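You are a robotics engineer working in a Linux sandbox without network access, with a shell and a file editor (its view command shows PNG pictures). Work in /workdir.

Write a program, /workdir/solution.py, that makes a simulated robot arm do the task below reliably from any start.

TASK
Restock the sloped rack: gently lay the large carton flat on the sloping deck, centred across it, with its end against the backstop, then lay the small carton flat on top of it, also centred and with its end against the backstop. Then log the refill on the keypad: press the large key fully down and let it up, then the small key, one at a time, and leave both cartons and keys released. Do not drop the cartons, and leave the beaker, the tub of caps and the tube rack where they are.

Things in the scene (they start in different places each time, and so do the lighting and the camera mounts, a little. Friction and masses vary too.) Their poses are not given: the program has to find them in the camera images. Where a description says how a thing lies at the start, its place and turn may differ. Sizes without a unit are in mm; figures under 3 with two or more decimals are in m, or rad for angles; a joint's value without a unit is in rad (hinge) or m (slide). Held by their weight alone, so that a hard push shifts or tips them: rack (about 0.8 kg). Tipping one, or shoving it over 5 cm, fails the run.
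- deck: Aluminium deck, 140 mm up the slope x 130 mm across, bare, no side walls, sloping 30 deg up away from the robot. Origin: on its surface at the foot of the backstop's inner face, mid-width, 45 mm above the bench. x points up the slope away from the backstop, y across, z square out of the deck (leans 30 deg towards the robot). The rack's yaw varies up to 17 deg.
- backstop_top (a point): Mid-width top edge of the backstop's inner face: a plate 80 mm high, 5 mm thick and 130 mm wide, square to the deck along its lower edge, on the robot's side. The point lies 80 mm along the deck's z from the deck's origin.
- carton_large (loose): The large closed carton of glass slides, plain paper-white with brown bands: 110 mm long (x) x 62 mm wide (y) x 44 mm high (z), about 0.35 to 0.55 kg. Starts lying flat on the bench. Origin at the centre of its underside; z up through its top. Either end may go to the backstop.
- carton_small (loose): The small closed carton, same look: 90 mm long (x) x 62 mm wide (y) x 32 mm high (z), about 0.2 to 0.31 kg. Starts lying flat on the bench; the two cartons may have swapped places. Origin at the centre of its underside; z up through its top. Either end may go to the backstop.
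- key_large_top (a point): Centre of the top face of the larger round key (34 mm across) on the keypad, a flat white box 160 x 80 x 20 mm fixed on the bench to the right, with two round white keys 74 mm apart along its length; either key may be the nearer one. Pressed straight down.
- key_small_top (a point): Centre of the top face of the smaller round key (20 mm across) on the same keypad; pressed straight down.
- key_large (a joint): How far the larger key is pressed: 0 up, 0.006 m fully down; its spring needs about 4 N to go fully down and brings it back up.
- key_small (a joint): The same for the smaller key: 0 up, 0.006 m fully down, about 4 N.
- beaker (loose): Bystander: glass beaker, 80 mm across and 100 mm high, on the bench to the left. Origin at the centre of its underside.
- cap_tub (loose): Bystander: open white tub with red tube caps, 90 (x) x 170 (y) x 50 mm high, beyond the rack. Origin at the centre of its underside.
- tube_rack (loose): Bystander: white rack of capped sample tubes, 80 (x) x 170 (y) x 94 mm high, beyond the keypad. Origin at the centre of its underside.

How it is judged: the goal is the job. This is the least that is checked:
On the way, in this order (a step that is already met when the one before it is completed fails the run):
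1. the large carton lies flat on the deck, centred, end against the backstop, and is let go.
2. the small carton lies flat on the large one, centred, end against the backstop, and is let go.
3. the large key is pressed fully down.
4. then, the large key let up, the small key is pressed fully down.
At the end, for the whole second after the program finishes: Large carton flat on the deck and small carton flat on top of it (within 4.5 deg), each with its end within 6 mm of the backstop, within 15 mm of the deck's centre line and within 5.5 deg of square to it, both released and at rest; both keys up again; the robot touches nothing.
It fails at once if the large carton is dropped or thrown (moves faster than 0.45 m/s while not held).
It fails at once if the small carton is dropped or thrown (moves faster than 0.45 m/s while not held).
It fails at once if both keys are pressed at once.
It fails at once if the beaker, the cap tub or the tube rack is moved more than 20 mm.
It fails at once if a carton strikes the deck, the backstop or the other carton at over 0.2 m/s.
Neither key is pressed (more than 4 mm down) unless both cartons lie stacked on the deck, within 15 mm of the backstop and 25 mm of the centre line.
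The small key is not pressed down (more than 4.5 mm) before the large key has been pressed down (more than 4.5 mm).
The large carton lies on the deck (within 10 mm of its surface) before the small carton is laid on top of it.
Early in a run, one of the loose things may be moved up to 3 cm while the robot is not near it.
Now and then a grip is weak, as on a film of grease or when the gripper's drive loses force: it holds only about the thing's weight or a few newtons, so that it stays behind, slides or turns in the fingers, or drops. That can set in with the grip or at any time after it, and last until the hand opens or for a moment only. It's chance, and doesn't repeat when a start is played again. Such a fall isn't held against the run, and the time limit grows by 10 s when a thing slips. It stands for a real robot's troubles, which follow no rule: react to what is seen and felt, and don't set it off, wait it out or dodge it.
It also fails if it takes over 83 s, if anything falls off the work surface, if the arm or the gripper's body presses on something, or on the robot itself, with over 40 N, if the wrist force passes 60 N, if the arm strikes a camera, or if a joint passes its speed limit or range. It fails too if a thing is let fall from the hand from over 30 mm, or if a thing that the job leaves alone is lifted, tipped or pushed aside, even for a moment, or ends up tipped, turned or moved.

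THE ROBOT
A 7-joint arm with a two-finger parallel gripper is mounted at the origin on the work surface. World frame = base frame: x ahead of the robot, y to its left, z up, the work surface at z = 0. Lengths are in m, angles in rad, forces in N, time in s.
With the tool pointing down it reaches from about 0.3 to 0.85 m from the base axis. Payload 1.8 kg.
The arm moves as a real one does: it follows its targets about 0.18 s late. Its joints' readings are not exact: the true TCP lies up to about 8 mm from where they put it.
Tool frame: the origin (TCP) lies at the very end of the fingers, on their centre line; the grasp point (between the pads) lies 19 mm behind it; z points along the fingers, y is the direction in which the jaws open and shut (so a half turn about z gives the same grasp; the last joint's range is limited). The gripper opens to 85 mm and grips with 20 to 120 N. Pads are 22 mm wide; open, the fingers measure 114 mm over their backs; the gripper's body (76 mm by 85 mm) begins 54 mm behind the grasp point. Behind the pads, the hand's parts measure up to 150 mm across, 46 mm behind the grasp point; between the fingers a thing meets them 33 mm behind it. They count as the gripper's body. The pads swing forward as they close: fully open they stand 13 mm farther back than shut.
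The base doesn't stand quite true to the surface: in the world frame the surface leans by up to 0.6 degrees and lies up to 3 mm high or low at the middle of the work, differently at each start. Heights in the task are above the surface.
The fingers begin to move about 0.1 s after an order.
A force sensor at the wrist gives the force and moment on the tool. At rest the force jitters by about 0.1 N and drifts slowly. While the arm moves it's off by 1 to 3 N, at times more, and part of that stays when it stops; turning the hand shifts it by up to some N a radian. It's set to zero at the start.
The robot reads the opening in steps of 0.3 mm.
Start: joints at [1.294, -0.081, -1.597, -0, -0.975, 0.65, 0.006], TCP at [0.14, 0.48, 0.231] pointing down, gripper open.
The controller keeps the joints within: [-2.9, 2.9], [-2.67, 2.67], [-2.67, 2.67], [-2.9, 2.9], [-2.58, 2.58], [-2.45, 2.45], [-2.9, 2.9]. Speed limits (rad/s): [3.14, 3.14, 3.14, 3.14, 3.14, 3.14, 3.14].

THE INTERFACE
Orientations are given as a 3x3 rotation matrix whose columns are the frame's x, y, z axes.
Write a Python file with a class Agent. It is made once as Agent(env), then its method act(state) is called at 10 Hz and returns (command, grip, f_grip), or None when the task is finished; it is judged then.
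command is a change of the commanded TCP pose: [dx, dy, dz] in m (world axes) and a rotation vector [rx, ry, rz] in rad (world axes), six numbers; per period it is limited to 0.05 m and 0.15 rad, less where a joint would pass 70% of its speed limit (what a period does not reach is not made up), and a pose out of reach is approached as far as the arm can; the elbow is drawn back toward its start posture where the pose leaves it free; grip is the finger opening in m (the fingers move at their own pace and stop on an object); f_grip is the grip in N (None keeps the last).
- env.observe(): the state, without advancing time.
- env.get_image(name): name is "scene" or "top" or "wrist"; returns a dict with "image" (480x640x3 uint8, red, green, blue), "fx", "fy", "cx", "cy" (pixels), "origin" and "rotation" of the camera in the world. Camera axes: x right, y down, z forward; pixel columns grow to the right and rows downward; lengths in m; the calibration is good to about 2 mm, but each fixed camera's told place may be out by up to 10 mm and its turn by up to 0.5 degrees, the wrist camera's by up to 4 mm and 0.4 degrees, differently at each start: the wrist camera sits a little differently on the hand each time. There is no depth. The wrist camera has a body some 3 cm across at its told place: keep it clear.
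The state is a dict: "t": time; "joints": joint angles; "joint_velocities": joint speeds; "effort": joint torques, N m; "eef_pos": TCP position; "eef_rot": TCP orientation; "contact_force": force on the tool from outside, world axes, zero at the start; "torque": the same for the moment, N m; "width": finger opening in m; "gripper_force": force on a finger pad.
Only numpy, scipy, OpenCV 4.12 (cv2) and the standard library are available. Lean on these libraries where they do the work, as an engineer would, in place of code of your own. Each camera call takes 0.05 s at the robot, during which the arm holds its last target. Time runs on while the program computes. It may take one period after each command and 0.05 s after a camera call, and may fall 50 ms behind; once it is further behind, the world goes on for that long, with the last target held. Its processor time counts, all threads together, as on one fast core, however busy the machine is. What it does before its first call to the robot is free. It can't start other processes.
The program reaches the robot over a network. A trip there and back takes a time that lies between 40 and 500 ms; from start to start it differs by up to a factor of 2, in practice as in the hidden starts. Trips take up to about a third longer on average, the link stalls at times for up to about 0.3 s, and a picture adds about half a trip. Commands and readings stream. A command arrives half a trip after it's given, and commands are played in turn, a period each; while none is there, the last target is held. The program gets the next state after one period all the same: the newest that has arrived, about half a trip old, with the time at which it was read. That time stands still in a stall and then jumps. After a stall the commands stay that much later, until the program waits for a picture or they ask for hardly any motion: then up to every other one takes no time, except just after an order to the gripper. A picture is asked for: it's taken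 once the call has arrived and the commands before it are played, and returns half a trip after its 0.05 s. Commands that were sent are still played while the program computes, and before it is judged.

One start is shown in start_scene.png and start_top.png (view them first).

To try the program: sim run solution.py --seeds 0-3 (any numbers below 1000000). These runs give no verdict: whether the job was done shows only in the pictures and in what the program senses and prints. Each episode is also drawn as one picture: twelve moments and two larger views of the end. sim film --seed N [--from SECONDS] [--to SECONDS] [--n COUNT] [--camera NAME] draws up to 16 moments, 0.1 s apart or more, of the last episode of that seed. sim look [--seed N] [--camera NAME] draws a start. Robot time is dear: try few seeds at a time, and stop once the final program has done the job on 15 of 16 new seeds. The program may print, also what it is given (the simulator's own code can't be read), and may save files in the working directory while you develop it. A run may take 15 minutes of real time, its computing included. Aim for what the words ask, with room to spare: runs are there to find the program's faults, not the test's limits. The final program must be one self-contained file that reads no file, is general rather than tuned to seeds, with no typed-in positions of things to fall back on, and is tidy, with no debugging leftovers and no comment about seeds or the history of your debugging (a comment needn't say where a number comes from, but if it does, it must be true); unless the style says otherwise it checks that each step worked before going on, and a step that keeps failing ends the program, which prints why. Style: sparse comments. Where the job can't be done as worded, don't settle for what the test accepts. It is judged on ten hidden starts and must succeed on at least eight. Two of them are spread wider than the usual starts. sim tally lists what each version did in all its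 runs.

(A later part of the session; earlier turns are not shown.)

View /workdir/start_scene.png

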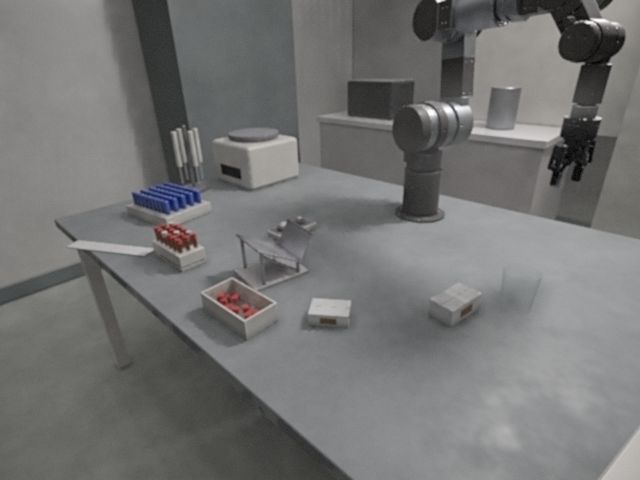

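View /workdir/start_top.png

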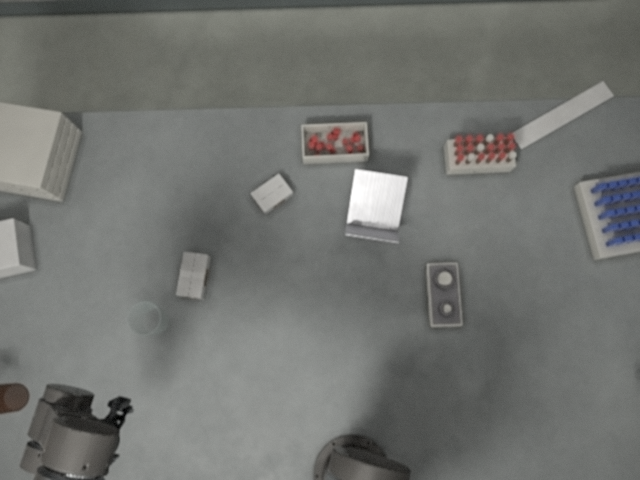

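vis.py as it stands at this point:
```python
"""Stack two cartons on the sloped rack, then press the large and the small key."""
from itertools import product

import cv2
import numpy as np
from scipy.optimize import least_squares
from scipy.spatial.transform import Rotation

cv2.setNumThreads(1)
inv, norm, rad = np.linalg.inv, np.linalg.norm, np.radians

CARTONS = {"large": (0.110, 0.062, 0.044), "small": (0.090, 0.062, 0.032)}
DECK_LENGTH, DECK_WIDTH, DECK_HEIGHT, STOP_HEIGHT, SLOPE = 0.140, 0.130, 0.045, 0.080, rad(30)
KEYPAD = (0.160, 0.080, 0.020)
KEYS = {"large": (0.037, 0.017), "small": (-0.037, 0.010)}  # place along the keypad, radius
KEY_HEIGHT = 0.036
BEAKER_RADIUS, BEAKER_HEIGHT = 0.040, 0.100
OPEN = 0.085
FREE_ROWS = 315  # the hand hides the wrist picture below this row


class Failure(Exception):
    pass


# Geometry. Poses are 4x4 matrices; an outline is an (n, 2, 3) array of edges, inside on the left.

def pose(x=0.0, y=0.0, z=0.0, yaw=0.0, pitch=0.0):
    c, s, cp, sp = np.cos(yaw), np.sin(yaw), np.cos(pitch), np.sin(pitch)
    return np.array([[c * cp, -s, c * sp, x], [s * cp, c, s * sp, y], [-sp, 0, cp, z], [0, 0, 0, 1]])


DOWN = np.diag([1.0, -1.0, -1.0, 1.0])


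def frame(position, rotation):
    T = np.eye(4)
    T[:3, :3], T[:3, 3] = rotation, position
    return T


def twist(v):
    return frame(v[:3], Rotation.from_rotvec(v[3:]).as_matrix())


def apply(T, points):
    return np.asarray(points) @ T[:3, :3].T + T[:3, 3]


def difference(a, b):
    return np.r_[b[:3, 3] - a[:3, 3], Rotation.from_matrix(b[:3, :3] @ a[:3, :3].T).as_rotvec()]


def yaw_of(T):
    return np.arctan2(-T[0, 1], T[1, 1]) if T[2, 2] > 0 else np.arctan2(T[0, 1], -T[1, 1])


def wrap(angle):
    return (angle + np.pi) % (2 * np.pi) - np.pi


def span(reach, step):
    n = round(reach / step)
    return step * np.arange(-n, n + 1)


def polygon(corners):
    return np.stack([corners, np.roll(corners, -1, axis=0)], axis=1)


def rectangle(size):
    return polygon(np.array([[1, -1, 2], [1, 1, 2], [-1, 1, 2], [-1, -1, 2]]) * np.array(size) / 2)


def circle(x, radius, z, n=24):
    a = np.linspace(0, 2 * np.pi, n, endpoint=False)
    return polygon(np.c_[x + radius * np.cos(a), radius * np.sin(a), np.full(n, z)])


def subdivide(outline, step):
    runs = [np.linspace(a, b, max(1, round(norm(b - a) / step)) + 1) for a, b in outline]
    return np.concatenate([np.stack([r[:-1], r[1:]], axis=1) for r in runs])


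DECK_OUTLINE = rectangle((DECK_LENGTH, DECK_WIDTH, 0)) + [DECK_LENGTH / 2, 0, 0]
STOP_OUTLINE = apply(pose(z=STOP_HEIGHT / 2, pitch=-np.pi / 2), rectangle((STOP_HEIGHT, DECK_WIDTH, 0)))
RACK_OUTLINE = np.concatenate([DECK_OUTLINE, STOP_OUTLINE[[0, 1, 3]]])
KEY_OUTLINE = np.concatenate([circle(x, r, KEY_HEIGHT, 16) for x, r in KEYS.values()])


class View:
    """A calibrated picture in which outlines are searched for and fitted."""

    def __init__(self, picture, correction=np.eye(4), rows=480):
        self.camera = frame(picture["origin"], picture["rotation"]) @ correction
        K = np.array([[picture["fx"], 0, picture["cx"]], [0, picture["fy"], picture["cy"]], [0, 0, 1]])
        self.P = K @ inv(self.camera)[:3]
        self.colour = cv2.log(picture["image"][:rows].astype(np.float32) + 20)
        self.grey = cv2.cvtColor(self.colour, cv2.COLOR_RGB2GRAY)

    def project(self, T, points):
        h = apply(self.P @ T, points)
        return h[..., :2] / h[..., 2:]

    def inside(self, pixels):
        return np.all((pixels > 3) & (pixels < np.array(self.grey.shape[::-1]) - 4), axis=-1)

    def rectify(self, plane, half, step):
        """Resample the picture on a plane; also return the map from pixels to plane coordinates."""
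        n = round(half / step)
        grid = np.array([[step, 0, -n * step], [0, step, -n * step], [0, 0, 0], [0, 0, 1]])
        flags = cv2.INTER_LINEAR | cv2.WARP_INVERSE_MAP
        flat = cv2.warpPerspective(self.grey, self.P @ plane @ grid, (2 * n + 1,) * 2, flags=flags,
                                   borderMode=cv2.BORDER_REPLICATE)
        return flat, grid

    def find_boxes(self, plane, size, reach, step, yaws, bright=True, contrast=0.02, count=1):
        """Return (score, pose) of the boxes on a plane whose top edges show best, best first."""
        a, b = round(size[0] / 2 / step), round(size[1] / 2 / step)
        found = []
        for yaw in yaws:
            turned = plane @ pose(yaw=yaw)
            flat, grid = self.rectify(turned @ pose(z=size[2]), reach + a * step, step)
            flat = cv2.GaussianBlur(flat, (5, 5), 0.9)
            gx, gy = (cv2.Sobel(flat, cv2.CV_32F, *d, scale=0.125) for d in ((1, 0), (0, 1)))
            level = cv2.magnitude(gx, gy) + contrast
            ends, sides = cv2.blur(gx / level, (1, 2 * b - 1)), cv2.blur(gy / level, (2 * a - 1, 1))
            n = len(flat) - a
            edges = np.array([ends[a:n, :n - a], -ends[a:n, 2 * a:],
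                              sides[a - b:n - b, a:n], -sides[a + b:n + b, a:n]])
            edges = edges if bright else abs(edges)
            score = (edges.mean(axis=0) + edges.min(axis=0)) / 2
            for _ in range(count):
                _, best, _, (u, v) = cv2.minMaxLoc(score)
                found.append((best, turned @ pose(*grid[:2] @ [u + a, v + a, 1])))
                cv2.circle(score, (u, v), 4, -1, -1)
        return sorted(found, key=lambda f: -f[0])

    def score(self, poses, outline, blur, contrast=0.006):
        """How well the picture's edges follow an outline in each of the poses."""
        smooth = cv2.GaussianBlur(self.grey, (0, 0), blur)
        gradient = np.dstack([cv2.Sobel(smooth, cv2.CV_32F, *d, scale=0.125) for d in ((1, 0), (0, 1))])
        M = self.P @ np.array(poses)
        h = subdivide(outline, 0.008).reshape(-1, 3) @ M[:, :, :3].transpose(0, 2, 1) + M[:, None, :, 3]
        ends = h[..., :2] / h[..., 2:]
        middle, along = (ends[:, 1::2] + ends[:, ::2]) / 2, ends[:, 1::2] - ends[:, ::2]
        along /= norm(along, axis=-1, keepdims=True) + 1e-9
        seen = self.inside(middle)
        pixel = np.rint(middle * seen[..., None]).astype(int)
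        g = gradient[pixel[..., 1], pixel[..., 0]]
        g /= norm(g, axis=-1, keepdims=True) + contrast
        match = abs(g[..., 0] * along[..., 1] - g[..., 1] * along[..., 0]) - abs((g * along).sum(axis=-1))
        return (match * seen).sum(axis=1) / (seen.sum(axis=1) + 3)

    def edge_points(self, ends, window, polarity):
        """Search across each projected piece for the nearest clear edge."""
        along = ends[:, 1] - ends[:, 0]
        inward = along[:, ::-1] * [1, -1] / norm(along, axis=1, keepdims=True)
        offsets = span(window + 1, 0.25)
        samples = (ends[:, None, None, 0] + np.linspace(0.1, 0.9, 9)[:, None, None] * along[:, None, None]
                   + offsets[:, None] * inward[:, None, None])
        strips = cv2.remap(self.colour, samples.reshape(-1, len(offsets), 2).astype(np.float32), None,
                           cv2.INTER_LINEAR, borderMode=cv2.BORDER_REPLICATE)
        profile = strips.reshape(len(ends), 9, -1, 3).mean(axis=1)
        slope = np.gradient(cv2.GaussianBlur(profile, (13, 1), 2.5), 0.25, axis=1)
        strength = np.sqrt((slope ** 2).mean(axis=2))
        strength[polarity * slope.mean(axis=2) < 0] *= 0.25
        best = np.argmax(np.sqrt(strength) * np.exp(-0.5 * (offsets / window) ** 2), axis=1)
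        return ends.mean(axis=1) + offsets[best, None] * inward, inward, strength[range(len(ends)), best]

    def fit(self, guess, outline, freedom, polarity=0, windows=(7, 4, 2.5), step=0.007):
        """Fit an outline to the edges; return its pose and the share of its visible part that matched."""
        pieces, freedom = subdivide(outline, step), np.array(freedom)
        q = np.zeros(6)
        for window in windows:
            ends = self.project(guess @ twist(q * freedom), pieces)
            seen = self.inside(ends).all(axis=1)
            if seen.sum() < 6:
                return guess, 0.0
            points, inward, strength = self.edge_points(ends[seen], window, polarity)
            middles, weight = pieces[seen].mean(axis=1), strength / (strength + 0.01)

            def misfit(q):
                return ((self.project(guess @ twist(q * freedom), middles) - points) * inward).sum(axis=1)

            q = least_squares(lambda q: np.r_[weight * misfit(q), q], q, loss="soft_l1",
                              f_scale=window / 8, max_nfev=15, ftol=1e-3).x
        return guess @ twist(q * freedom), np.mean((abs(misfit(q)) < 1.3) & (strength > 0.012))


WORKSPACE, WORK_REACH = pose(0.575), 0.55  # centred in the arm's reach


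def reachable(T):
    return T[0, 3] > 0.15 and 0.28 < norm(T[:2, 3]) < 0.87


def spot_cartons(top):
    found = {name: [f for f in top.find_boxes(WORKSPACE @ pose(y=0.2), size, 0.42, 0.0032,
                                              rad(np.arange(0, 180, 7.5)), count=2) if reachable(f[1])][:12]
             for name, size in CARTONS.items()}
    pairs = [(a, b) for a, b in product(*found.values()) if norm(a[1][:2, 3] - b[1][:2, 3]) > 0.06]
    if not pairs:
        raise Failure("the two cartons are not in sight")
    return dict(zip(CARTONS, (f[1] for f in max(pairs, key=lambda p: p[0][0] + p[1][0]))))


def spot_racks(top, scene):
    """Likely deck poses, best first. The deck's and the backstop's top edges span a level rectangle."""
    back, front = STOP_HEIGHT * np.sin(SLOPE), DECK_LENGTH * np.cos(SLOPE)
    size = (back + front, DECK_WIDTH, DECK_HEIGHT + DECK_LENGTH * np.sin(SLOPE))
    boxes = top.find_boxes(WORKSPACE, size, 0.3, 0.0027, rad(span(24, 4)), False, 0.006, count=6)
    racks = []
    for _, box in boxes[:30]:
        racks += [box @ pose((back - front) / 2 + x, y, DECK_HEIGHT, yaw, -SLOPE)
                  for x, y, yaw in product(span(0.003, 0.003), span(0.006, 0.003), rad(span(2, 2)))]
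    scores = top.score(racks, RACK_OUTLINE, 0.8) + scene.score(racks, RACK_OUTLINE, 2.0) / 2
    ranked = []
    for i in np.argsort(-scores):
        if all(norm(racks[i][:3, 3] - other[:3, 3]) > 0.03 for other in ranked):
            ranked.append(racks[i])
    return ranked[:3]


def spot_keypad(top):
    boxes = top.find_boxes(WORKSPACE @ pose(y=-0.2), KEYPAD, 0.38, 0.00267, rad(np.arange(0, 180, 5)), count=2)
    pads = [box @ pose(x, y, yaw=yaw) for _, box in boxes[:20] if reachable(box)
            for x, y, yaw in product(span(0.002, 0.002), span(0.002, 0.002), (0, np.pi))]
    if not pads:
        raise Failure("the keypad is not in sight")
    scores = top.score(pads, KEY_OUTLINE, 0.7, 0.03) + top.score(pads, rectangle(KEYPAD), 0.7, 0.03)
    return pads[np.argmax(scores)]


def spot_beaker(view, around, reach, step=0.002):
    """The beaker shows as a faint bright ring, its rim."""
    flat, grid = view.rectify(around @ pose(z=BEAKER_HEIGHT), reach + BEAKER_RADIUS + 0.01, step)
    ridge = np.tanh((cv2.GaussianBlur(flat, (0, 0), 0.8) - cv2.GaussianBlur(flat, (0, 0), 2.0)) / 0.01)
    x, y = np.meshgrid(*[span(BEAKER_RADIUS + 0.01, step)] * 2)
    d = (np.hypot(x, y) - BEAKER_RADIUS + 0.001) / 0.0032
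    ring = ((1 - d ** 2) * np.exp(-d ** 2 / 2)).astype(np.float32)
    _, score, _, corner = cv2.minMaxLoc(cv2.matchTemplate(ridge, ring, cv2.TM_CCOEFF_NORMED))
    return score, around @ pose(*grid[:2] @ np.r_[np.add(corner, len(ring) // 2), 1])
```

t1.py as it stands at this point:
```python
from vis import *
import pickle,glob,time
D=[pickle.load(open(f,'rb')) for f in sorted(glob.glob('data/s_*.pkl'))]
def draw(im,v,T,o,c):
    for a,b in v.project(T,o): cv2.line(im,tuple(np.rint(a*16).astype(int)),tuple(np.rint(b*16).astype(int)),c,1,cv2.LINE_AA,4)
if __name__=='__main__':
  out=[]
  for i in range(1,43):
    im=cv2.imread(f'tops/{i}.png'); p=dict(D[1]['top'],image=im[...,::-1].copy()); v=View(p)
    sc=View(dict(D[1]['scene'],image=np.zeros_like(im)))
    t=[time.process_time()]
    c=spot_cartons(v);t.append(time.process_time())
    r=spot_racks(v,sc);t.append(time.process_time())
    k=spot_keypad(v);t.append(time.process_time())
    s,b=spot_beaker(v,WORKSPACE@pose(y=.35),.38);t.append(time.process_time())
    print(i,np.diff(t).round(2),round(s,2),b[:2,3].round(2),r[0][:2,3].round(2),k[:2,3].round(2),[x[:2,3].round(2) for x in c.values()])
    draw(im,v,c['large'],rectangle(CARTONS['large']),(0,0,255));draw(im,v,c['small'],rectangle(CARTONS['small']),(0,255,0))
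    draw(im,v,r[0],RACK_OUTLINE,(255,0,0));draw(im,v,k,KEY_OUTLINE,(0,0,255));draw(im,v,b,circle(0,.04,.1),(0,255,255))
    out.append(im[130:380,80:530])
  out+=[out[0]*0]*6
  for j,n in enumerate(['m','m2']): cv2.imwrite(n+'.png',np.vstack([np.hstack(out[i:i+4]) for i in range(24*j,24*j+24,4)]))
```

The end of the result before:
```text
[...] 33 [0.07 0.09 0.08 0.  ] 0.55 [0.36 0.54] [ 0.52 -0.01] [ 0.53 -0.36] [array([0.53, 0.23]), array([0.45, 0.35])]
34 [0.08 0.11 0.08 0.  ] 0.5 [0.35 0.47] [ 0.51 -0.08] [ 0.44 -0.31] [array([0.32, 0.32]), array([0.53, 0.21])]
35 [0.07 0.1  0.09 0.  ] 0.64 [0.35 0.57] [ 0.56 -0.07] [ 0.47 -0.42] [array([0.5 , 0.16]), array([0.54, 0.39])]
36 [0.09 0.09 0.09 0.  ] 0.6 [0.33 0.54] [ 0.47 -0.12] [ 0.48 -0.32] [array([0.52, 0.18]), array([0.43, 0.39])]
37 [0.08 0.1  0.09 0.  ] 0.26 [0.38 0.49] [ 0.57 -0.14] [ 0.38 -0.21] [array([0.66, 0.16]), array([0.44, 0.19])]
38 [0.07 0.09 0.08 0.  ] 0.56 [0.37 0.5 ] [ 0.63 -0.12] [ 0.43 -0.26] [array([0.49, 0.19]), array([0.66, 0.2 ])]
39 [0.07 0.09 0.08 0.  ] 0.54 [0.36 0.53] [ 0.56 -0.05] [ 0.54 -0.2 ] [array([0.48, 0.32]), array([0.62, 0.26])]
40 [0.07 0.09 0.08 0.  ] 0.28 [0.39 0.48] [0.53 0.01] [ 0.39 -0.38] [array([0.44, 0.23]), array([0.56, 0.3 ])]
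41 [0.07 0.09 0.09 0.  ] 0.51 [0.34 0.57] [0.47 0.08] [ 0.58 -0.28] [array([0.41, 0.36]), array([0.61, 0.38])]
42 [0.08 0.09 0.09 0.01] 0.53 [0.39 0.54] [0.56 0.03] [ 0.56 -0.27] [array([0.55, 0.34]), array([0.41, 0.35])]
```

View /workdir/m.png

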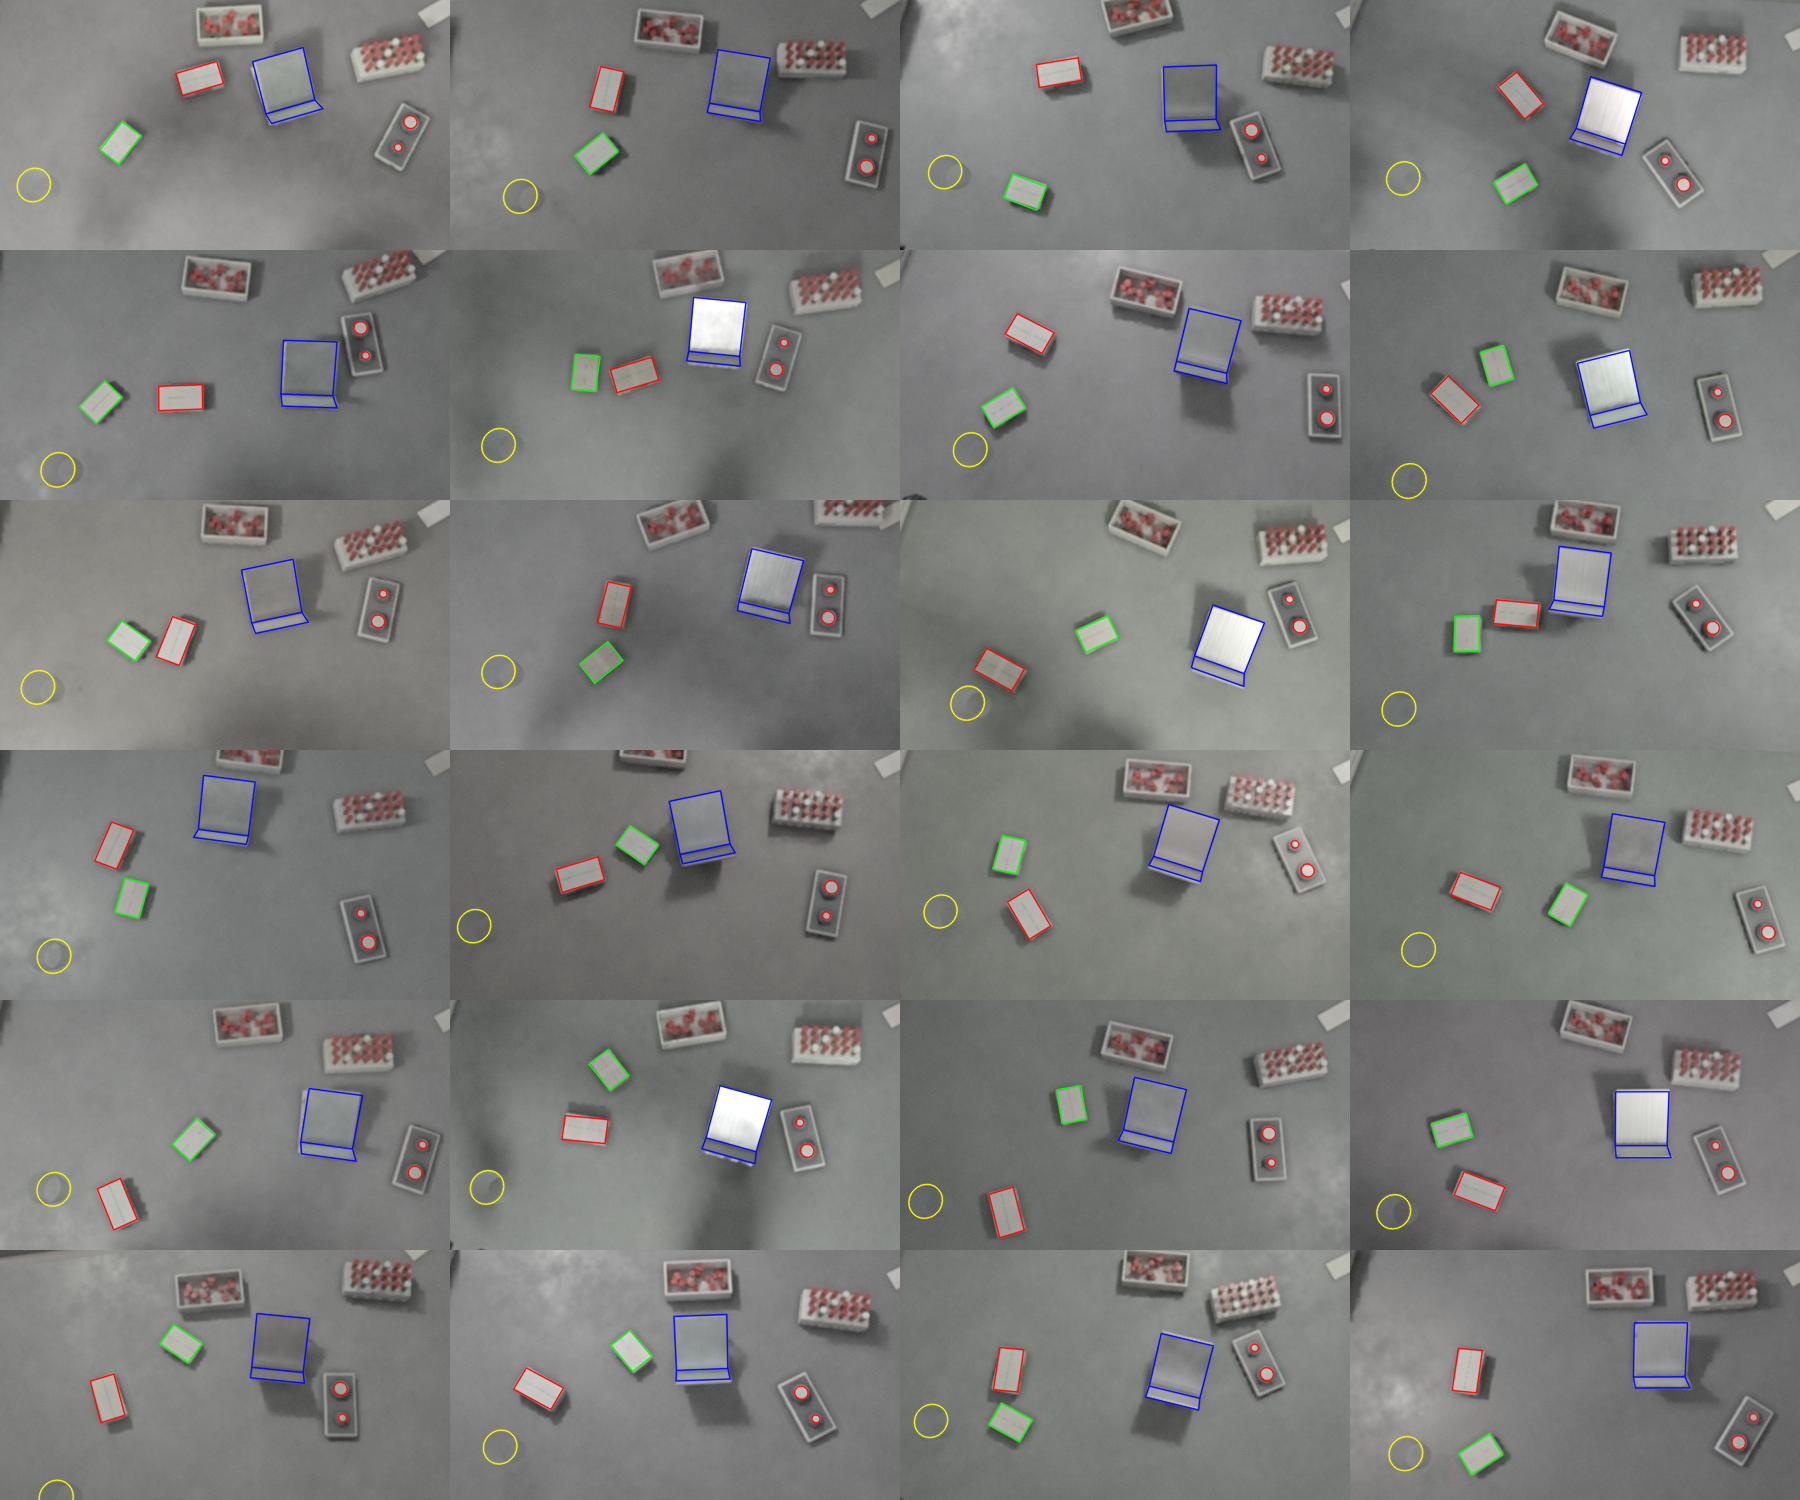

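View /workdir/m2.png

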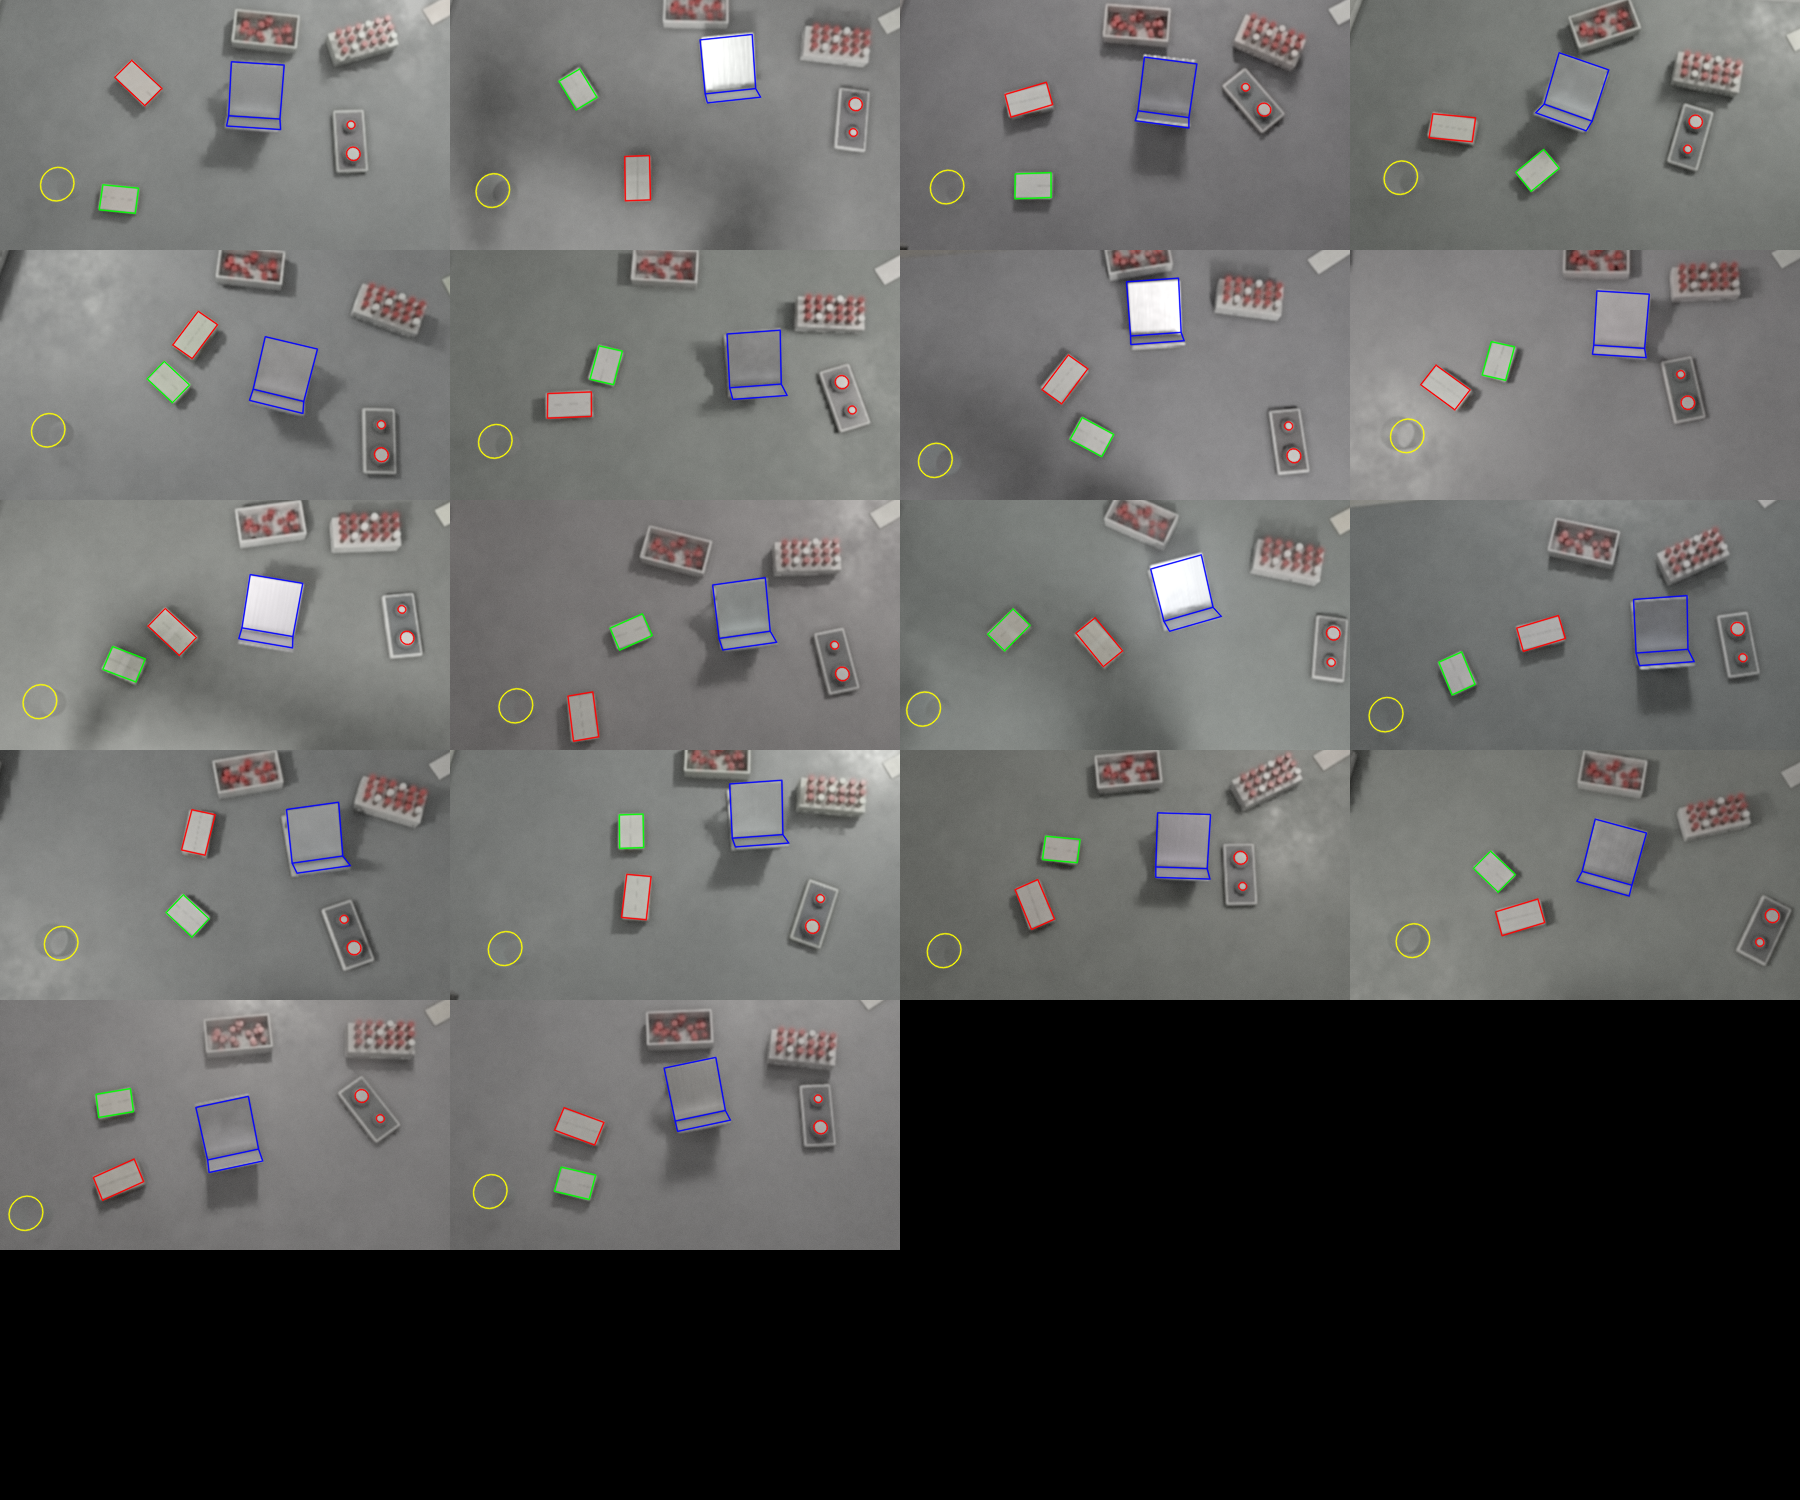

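```bash
cd /workdir; python3 - <<'E'
s=open('vis.py').read()
s=s.replace("def spot_racks(top, scene):","def spot_racks(top):").replace(" + scene.score(racks, RACK_OUTLINE, 2.0) / 2","")
i=s.index("def spot_beaker")
s=s[:i]+'''def spot_beaker(top, step=0.002):
    """The glass is faint: find the circle along which the edges, however weak, run like a rim."""
    around = WORKSPACE @ pose(-0.075, 0.35)
    flat, grid = top.rectify(around @ pose(z=BEAKER_HEIGHT), 0.4, step)
    flat = cv2.GaussianBlur(flat, (0, 0), 0.8)
    gx, gy = (cv2.Sobel(flat, cv2.CV_32F, *d, scale=0.125) for d in ((1, 0), (0, 1)))
    level = gx ** 2 + gy ** 2 + 0.005 ** 2
    x, y = np.meshgrid(*[span(BEAKER_RADIUS + 0.008, step)] * 2)
    ring, angle = np.exp(-((np.hypot(x, y) - BEAKER_RADIUS) / 0.004) ** 2), 2 * np.arctan2(y, x)
    score = (cv2.filter2D((gx ** 2 - gy ** 2) / level, -1, ring * np.cos(angle))
             + cv2.filter2D(2 * gx * gy / level, -1, ring * np.sin(angle)))
    return around @ pose(*grid[:2] @ [*cv2.minMaxLoc(score)[3], 1])


def mount_correction(picture, mount):
    """The wrist camera's offset from its told place, from where it sees the open fingertips."""
    y, z = OPEN / 2, -0.013
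    tips = np.array([[[0.011, y + 0.006, z], [0.011, y, z]], [[0.011, y, z], [-0.011, y, z]],
                     [[0.011, -y, z], [0.011, -y - 0.006, z]], [[-0.011, -y, z], [0.011, -y, z]]])
    view = View(picture)
    told = view.camera @ inv(mount)
    seen, match = view.fit(told, tips, [0.01, 0.01, 0.01, 0, 0, 0], 1, (20, 12, 6, 3), 0.003)
    if match < 0.5:
        raise Failure("the wrist camera does not see the fingertips")
    return inv(view.camera) @ told @ inv(seen) @ view.camera
'''
open('vis.py','w').write(s)
E
cat > t2.py <<'E'
from t1 import *
np.set_printoptions(precision=4,suppress=True,linewidth=200)
print([spot_beaker(View(dict(D[1]['top'],image=cv2.imread(f'tops/{i}.png')[...,::-1].copy())))[:2,3].round(2).tolist() for i in range(1,43)])
rows=[]
for d in D:
    top=View(d['top']); c=spot_cartons(top); r=spot_racks(top)[0]; k=spot_keypad(top)
    w=d['w'][0]; mount=inv(frame(w['st']['eef_pos'],w['st']['eef_rot']))@frame(w['origin'],w['rotation'])
    C=[mount_correction(w,mount) for w in d['w']]; print('corr',[x[:3,3] for x in C])
    ims=[w['image'][...,::-1].copy() for w in d['w']]
    V=[View(w,C[0],400) for w in d['w']]
    for j in (0,1):
     for n,sz in CARTONS.items():
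        if not V[j].inside(V[j].project(c[n],[0,0,0])): continue
        t=time.process_time()
        s,T=V[j].find_boxes(c[n],sz,.04,.001,rad(span(12,3)))[0]
        T,m=V[j].fit(T,rectangle(sz),[.02,.02,.01,0,0,.2],1)
        print(j,n,round(s,2),round(m,2),difference(c[n],T),time.process_time()-t); draw(ims[j],V[j],T,rectangle(sz),(0,0,255))
    t=time.process_time()
    P=[pose(x,y)@r@pose(pitch=SLOPE)@pose(yaw=a,pitch=-SLOPE) for x,y,a in product(span(.03,.003),span(.03,.003),rad(span(4,2)))]
    s=V[1].score(P,RACK_OUTLINE,2); T=P[np.argmax(s)]
    T,m=V[1].fit(T,DECK_OUTLINE,[.02,.02,.01,.01,.01,.1]);print('rack',s.max(),m,difference(r,T),time.process_time()-t)
    for j in(1,2):draw(ims[j],V[j],T,RACK_OUTLINE,(0,0,255))
    s,T=V[2].find_boxes(k,KEYPAD,.04,.001,rad(span(6,2)))[0]
    T,m=V[2].fit(T,rectangle(KEYPAD),[.02,.02,.01,0,0,.2],1);print('pad',s,m,difference(k,T))
    draw(ims[2],V[2],T,rectangle(KEYPAD),(0,0,255))
    K,m=V[2].fit(T,KEY_OUTLINE,[.02,.02,.05,0,0,.2],1);print('keys',m,difference(T,K));draw(ims[2],V[2],K,KEY_OUTLINE,(0,255,0))
    rows.append(np.hstack(ims))
cv2.imwrite('m.png',np.vstack(rows))
E
python3 t2.py
```

View /workdir/m.png

```text
[[0.78, 0.03], [0.37, 0.46], [0.43, 0.52], [0.42, 0.51], [0.32, 0.49], [0.38, 0.51], [0.36, 0.46], [0.29, 0.49], [0.4, 0.54], [0.43, 0.51], [0.36, 0.47], [0.79, 0.01], [0.36, 0.52], [0.42, 0.58], [0.46, 0.54], [0.44, 0.12], [0.4, 0.53], [0.4, 0.55], [0.72, 0.01], [0.34, 0.53], [0.25, 0.49], [0.37, 0.51], [0.43, 0.56], [0.36, 0.49], [0.4, 0.5], [0.39, 0.53], [0.39, 0.52], [0.42, 0.52], [0.41, 0.51], [0.39, 0.53], [0.35, 0.55], [0.41, 0.52], [0.36, 0.53], [0.35, 0.48], [0.35, 0.58], [0.33, 0.55], [0.39, 0.51], [0.36, 0.5], [0.36, 0.53], [0.4, 0.5], [0.33, 0.57], [0.38, 0.54]]
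corr [array([ 0.0004, -0.    , -0.0037]), array([ 0.0004, -0.0001, -0.0039]), array([ 0.0004, -0.    , -0.0038])]
0 large 0.72 0.94 [ 0.007   0.0044 -0.0063  0.      0.      0.03  ] 0.01647476800000014
0 small 0.84 1.0 [ 0.0032  0.0005 -0.0015  0.      0.     -0.0452] 0.012545375000000192
1 large 0.73 1.0 [-0.0031  0.0208 -0.004   0.      0.      0.0235] 0.01624564800000039
rack 0.6691381322627475 0.9871794871794872 [ 0.0041  0.0022 -0.0025 -0.0001  0.0053 -0.0001] 0.11099968800000015
pad 0.7496263980865479 0.9852941176470589 [ 0.0125  0.0004 -0.0022  0.      0.     -0.0152]
keys 1.0 [-0.0019  0.001   0.0031  0.      0.      0.0036]
corr [array([ 0.0032, -0.0033, -0.0007]), array([0.0032, 0.0067, 0.0023]), array([ 0.003 , -0.0035, -0.0003])]
0 large 0.6 0.6 [ 0.0007 -0.0022  0.0089  0.      0.     -0.0213] 0.015373968000000016
0 small 0.83 1.0 [ 0.0081 -0.0132 -0.0062  0.      0.     -0.039 ] 0.012340513999999914
1 large 0.7 0.98 [ 0.0012 -0.0326 -0.0072  0.      0.     -0.0311] 0.012167684000000012
rack 0.6263980476008423 0.9743589743589743 [ 0.0077 -0.0161 -0.0011 -0.0168 -0.0297  0.0312] 0.09309939699999958
pad 0.23842363059520721 0.7205882352941176 [-0.0094 -0.0044 -0.0095  0.      0.     -0.0331]
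keys 0.46875 [0.002  0.0044 0.0131 0.     0.     0.0753]
corr [array([-0.0001, -0.0044, -0.002 ]), array([ 0.0001, -0.0045, -0.0027]), array([ 0.0002, -0.0042, -0.001 ])]
0 large 0.75 0.88 [-0.0127 -0.0029 -0.0067  0.      0.      0.0164] 0.015478027999999977
0 small 0.82 1.0 [-0.0134 -0.0032 -0.0048  0.      0.     -0.0324] 0.01303680500000004
1 large 0.71 1.0 [-0.0109 -0.0017 -0.0065  0.      0.      0.0101] 0.01427544600000008
1 small 0.19 0.87 [-0.0029 -0.0076 -0.0175  0.      0.     -0.03  ] 0.012707774000000338
rack 0.7017103676143387 1.0 [-0.0005  0.0263 -0.0056  0.0042  0.0093 -0.0014] 0.09385664800000004
pad 0.23388268053531647 0.8235294117647058 [-0.0052  0.0225  0.0157  0.      0.      0.0258]
keys 0.625 [ 0.0019 -0.0061 -0.0034  0.      0.     -0.0421]
corr [array([ 0.0005, -0.0017,  0.0009]), array([ 0.0004, -0.002 ,  0.0009]), array([ 0.0004, -0.0018,  0.0009])]
0 large 0.39 1.0 [-0.0011  0.0107 -0.0112  0.      0.     -0.018 ] 0.016315468000000166
0 small 0.41 0.86 [-0.0012  0.009  -0.0074  0.      0.     -0.0096] 0.012859944999999762
1 large 0.3 1.0 [-0.0213  0.0131 -0.0077  0.      0.     -0.019 ] 0.012591335000000203
rack 0.5039805005302386 1.0 [ 0.0029  0.0116 -0.007   0.0091 -0.0048 -0.0147] 0.0910838850000002
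pad 0.34513556957244873 1.0 [-0.0002  0.0106 -0.0134  0.      0.      0.0051]
keys 0.9375 [-0.0002 -0.0003  0.0059  0.      0.     -0.002 ]
```

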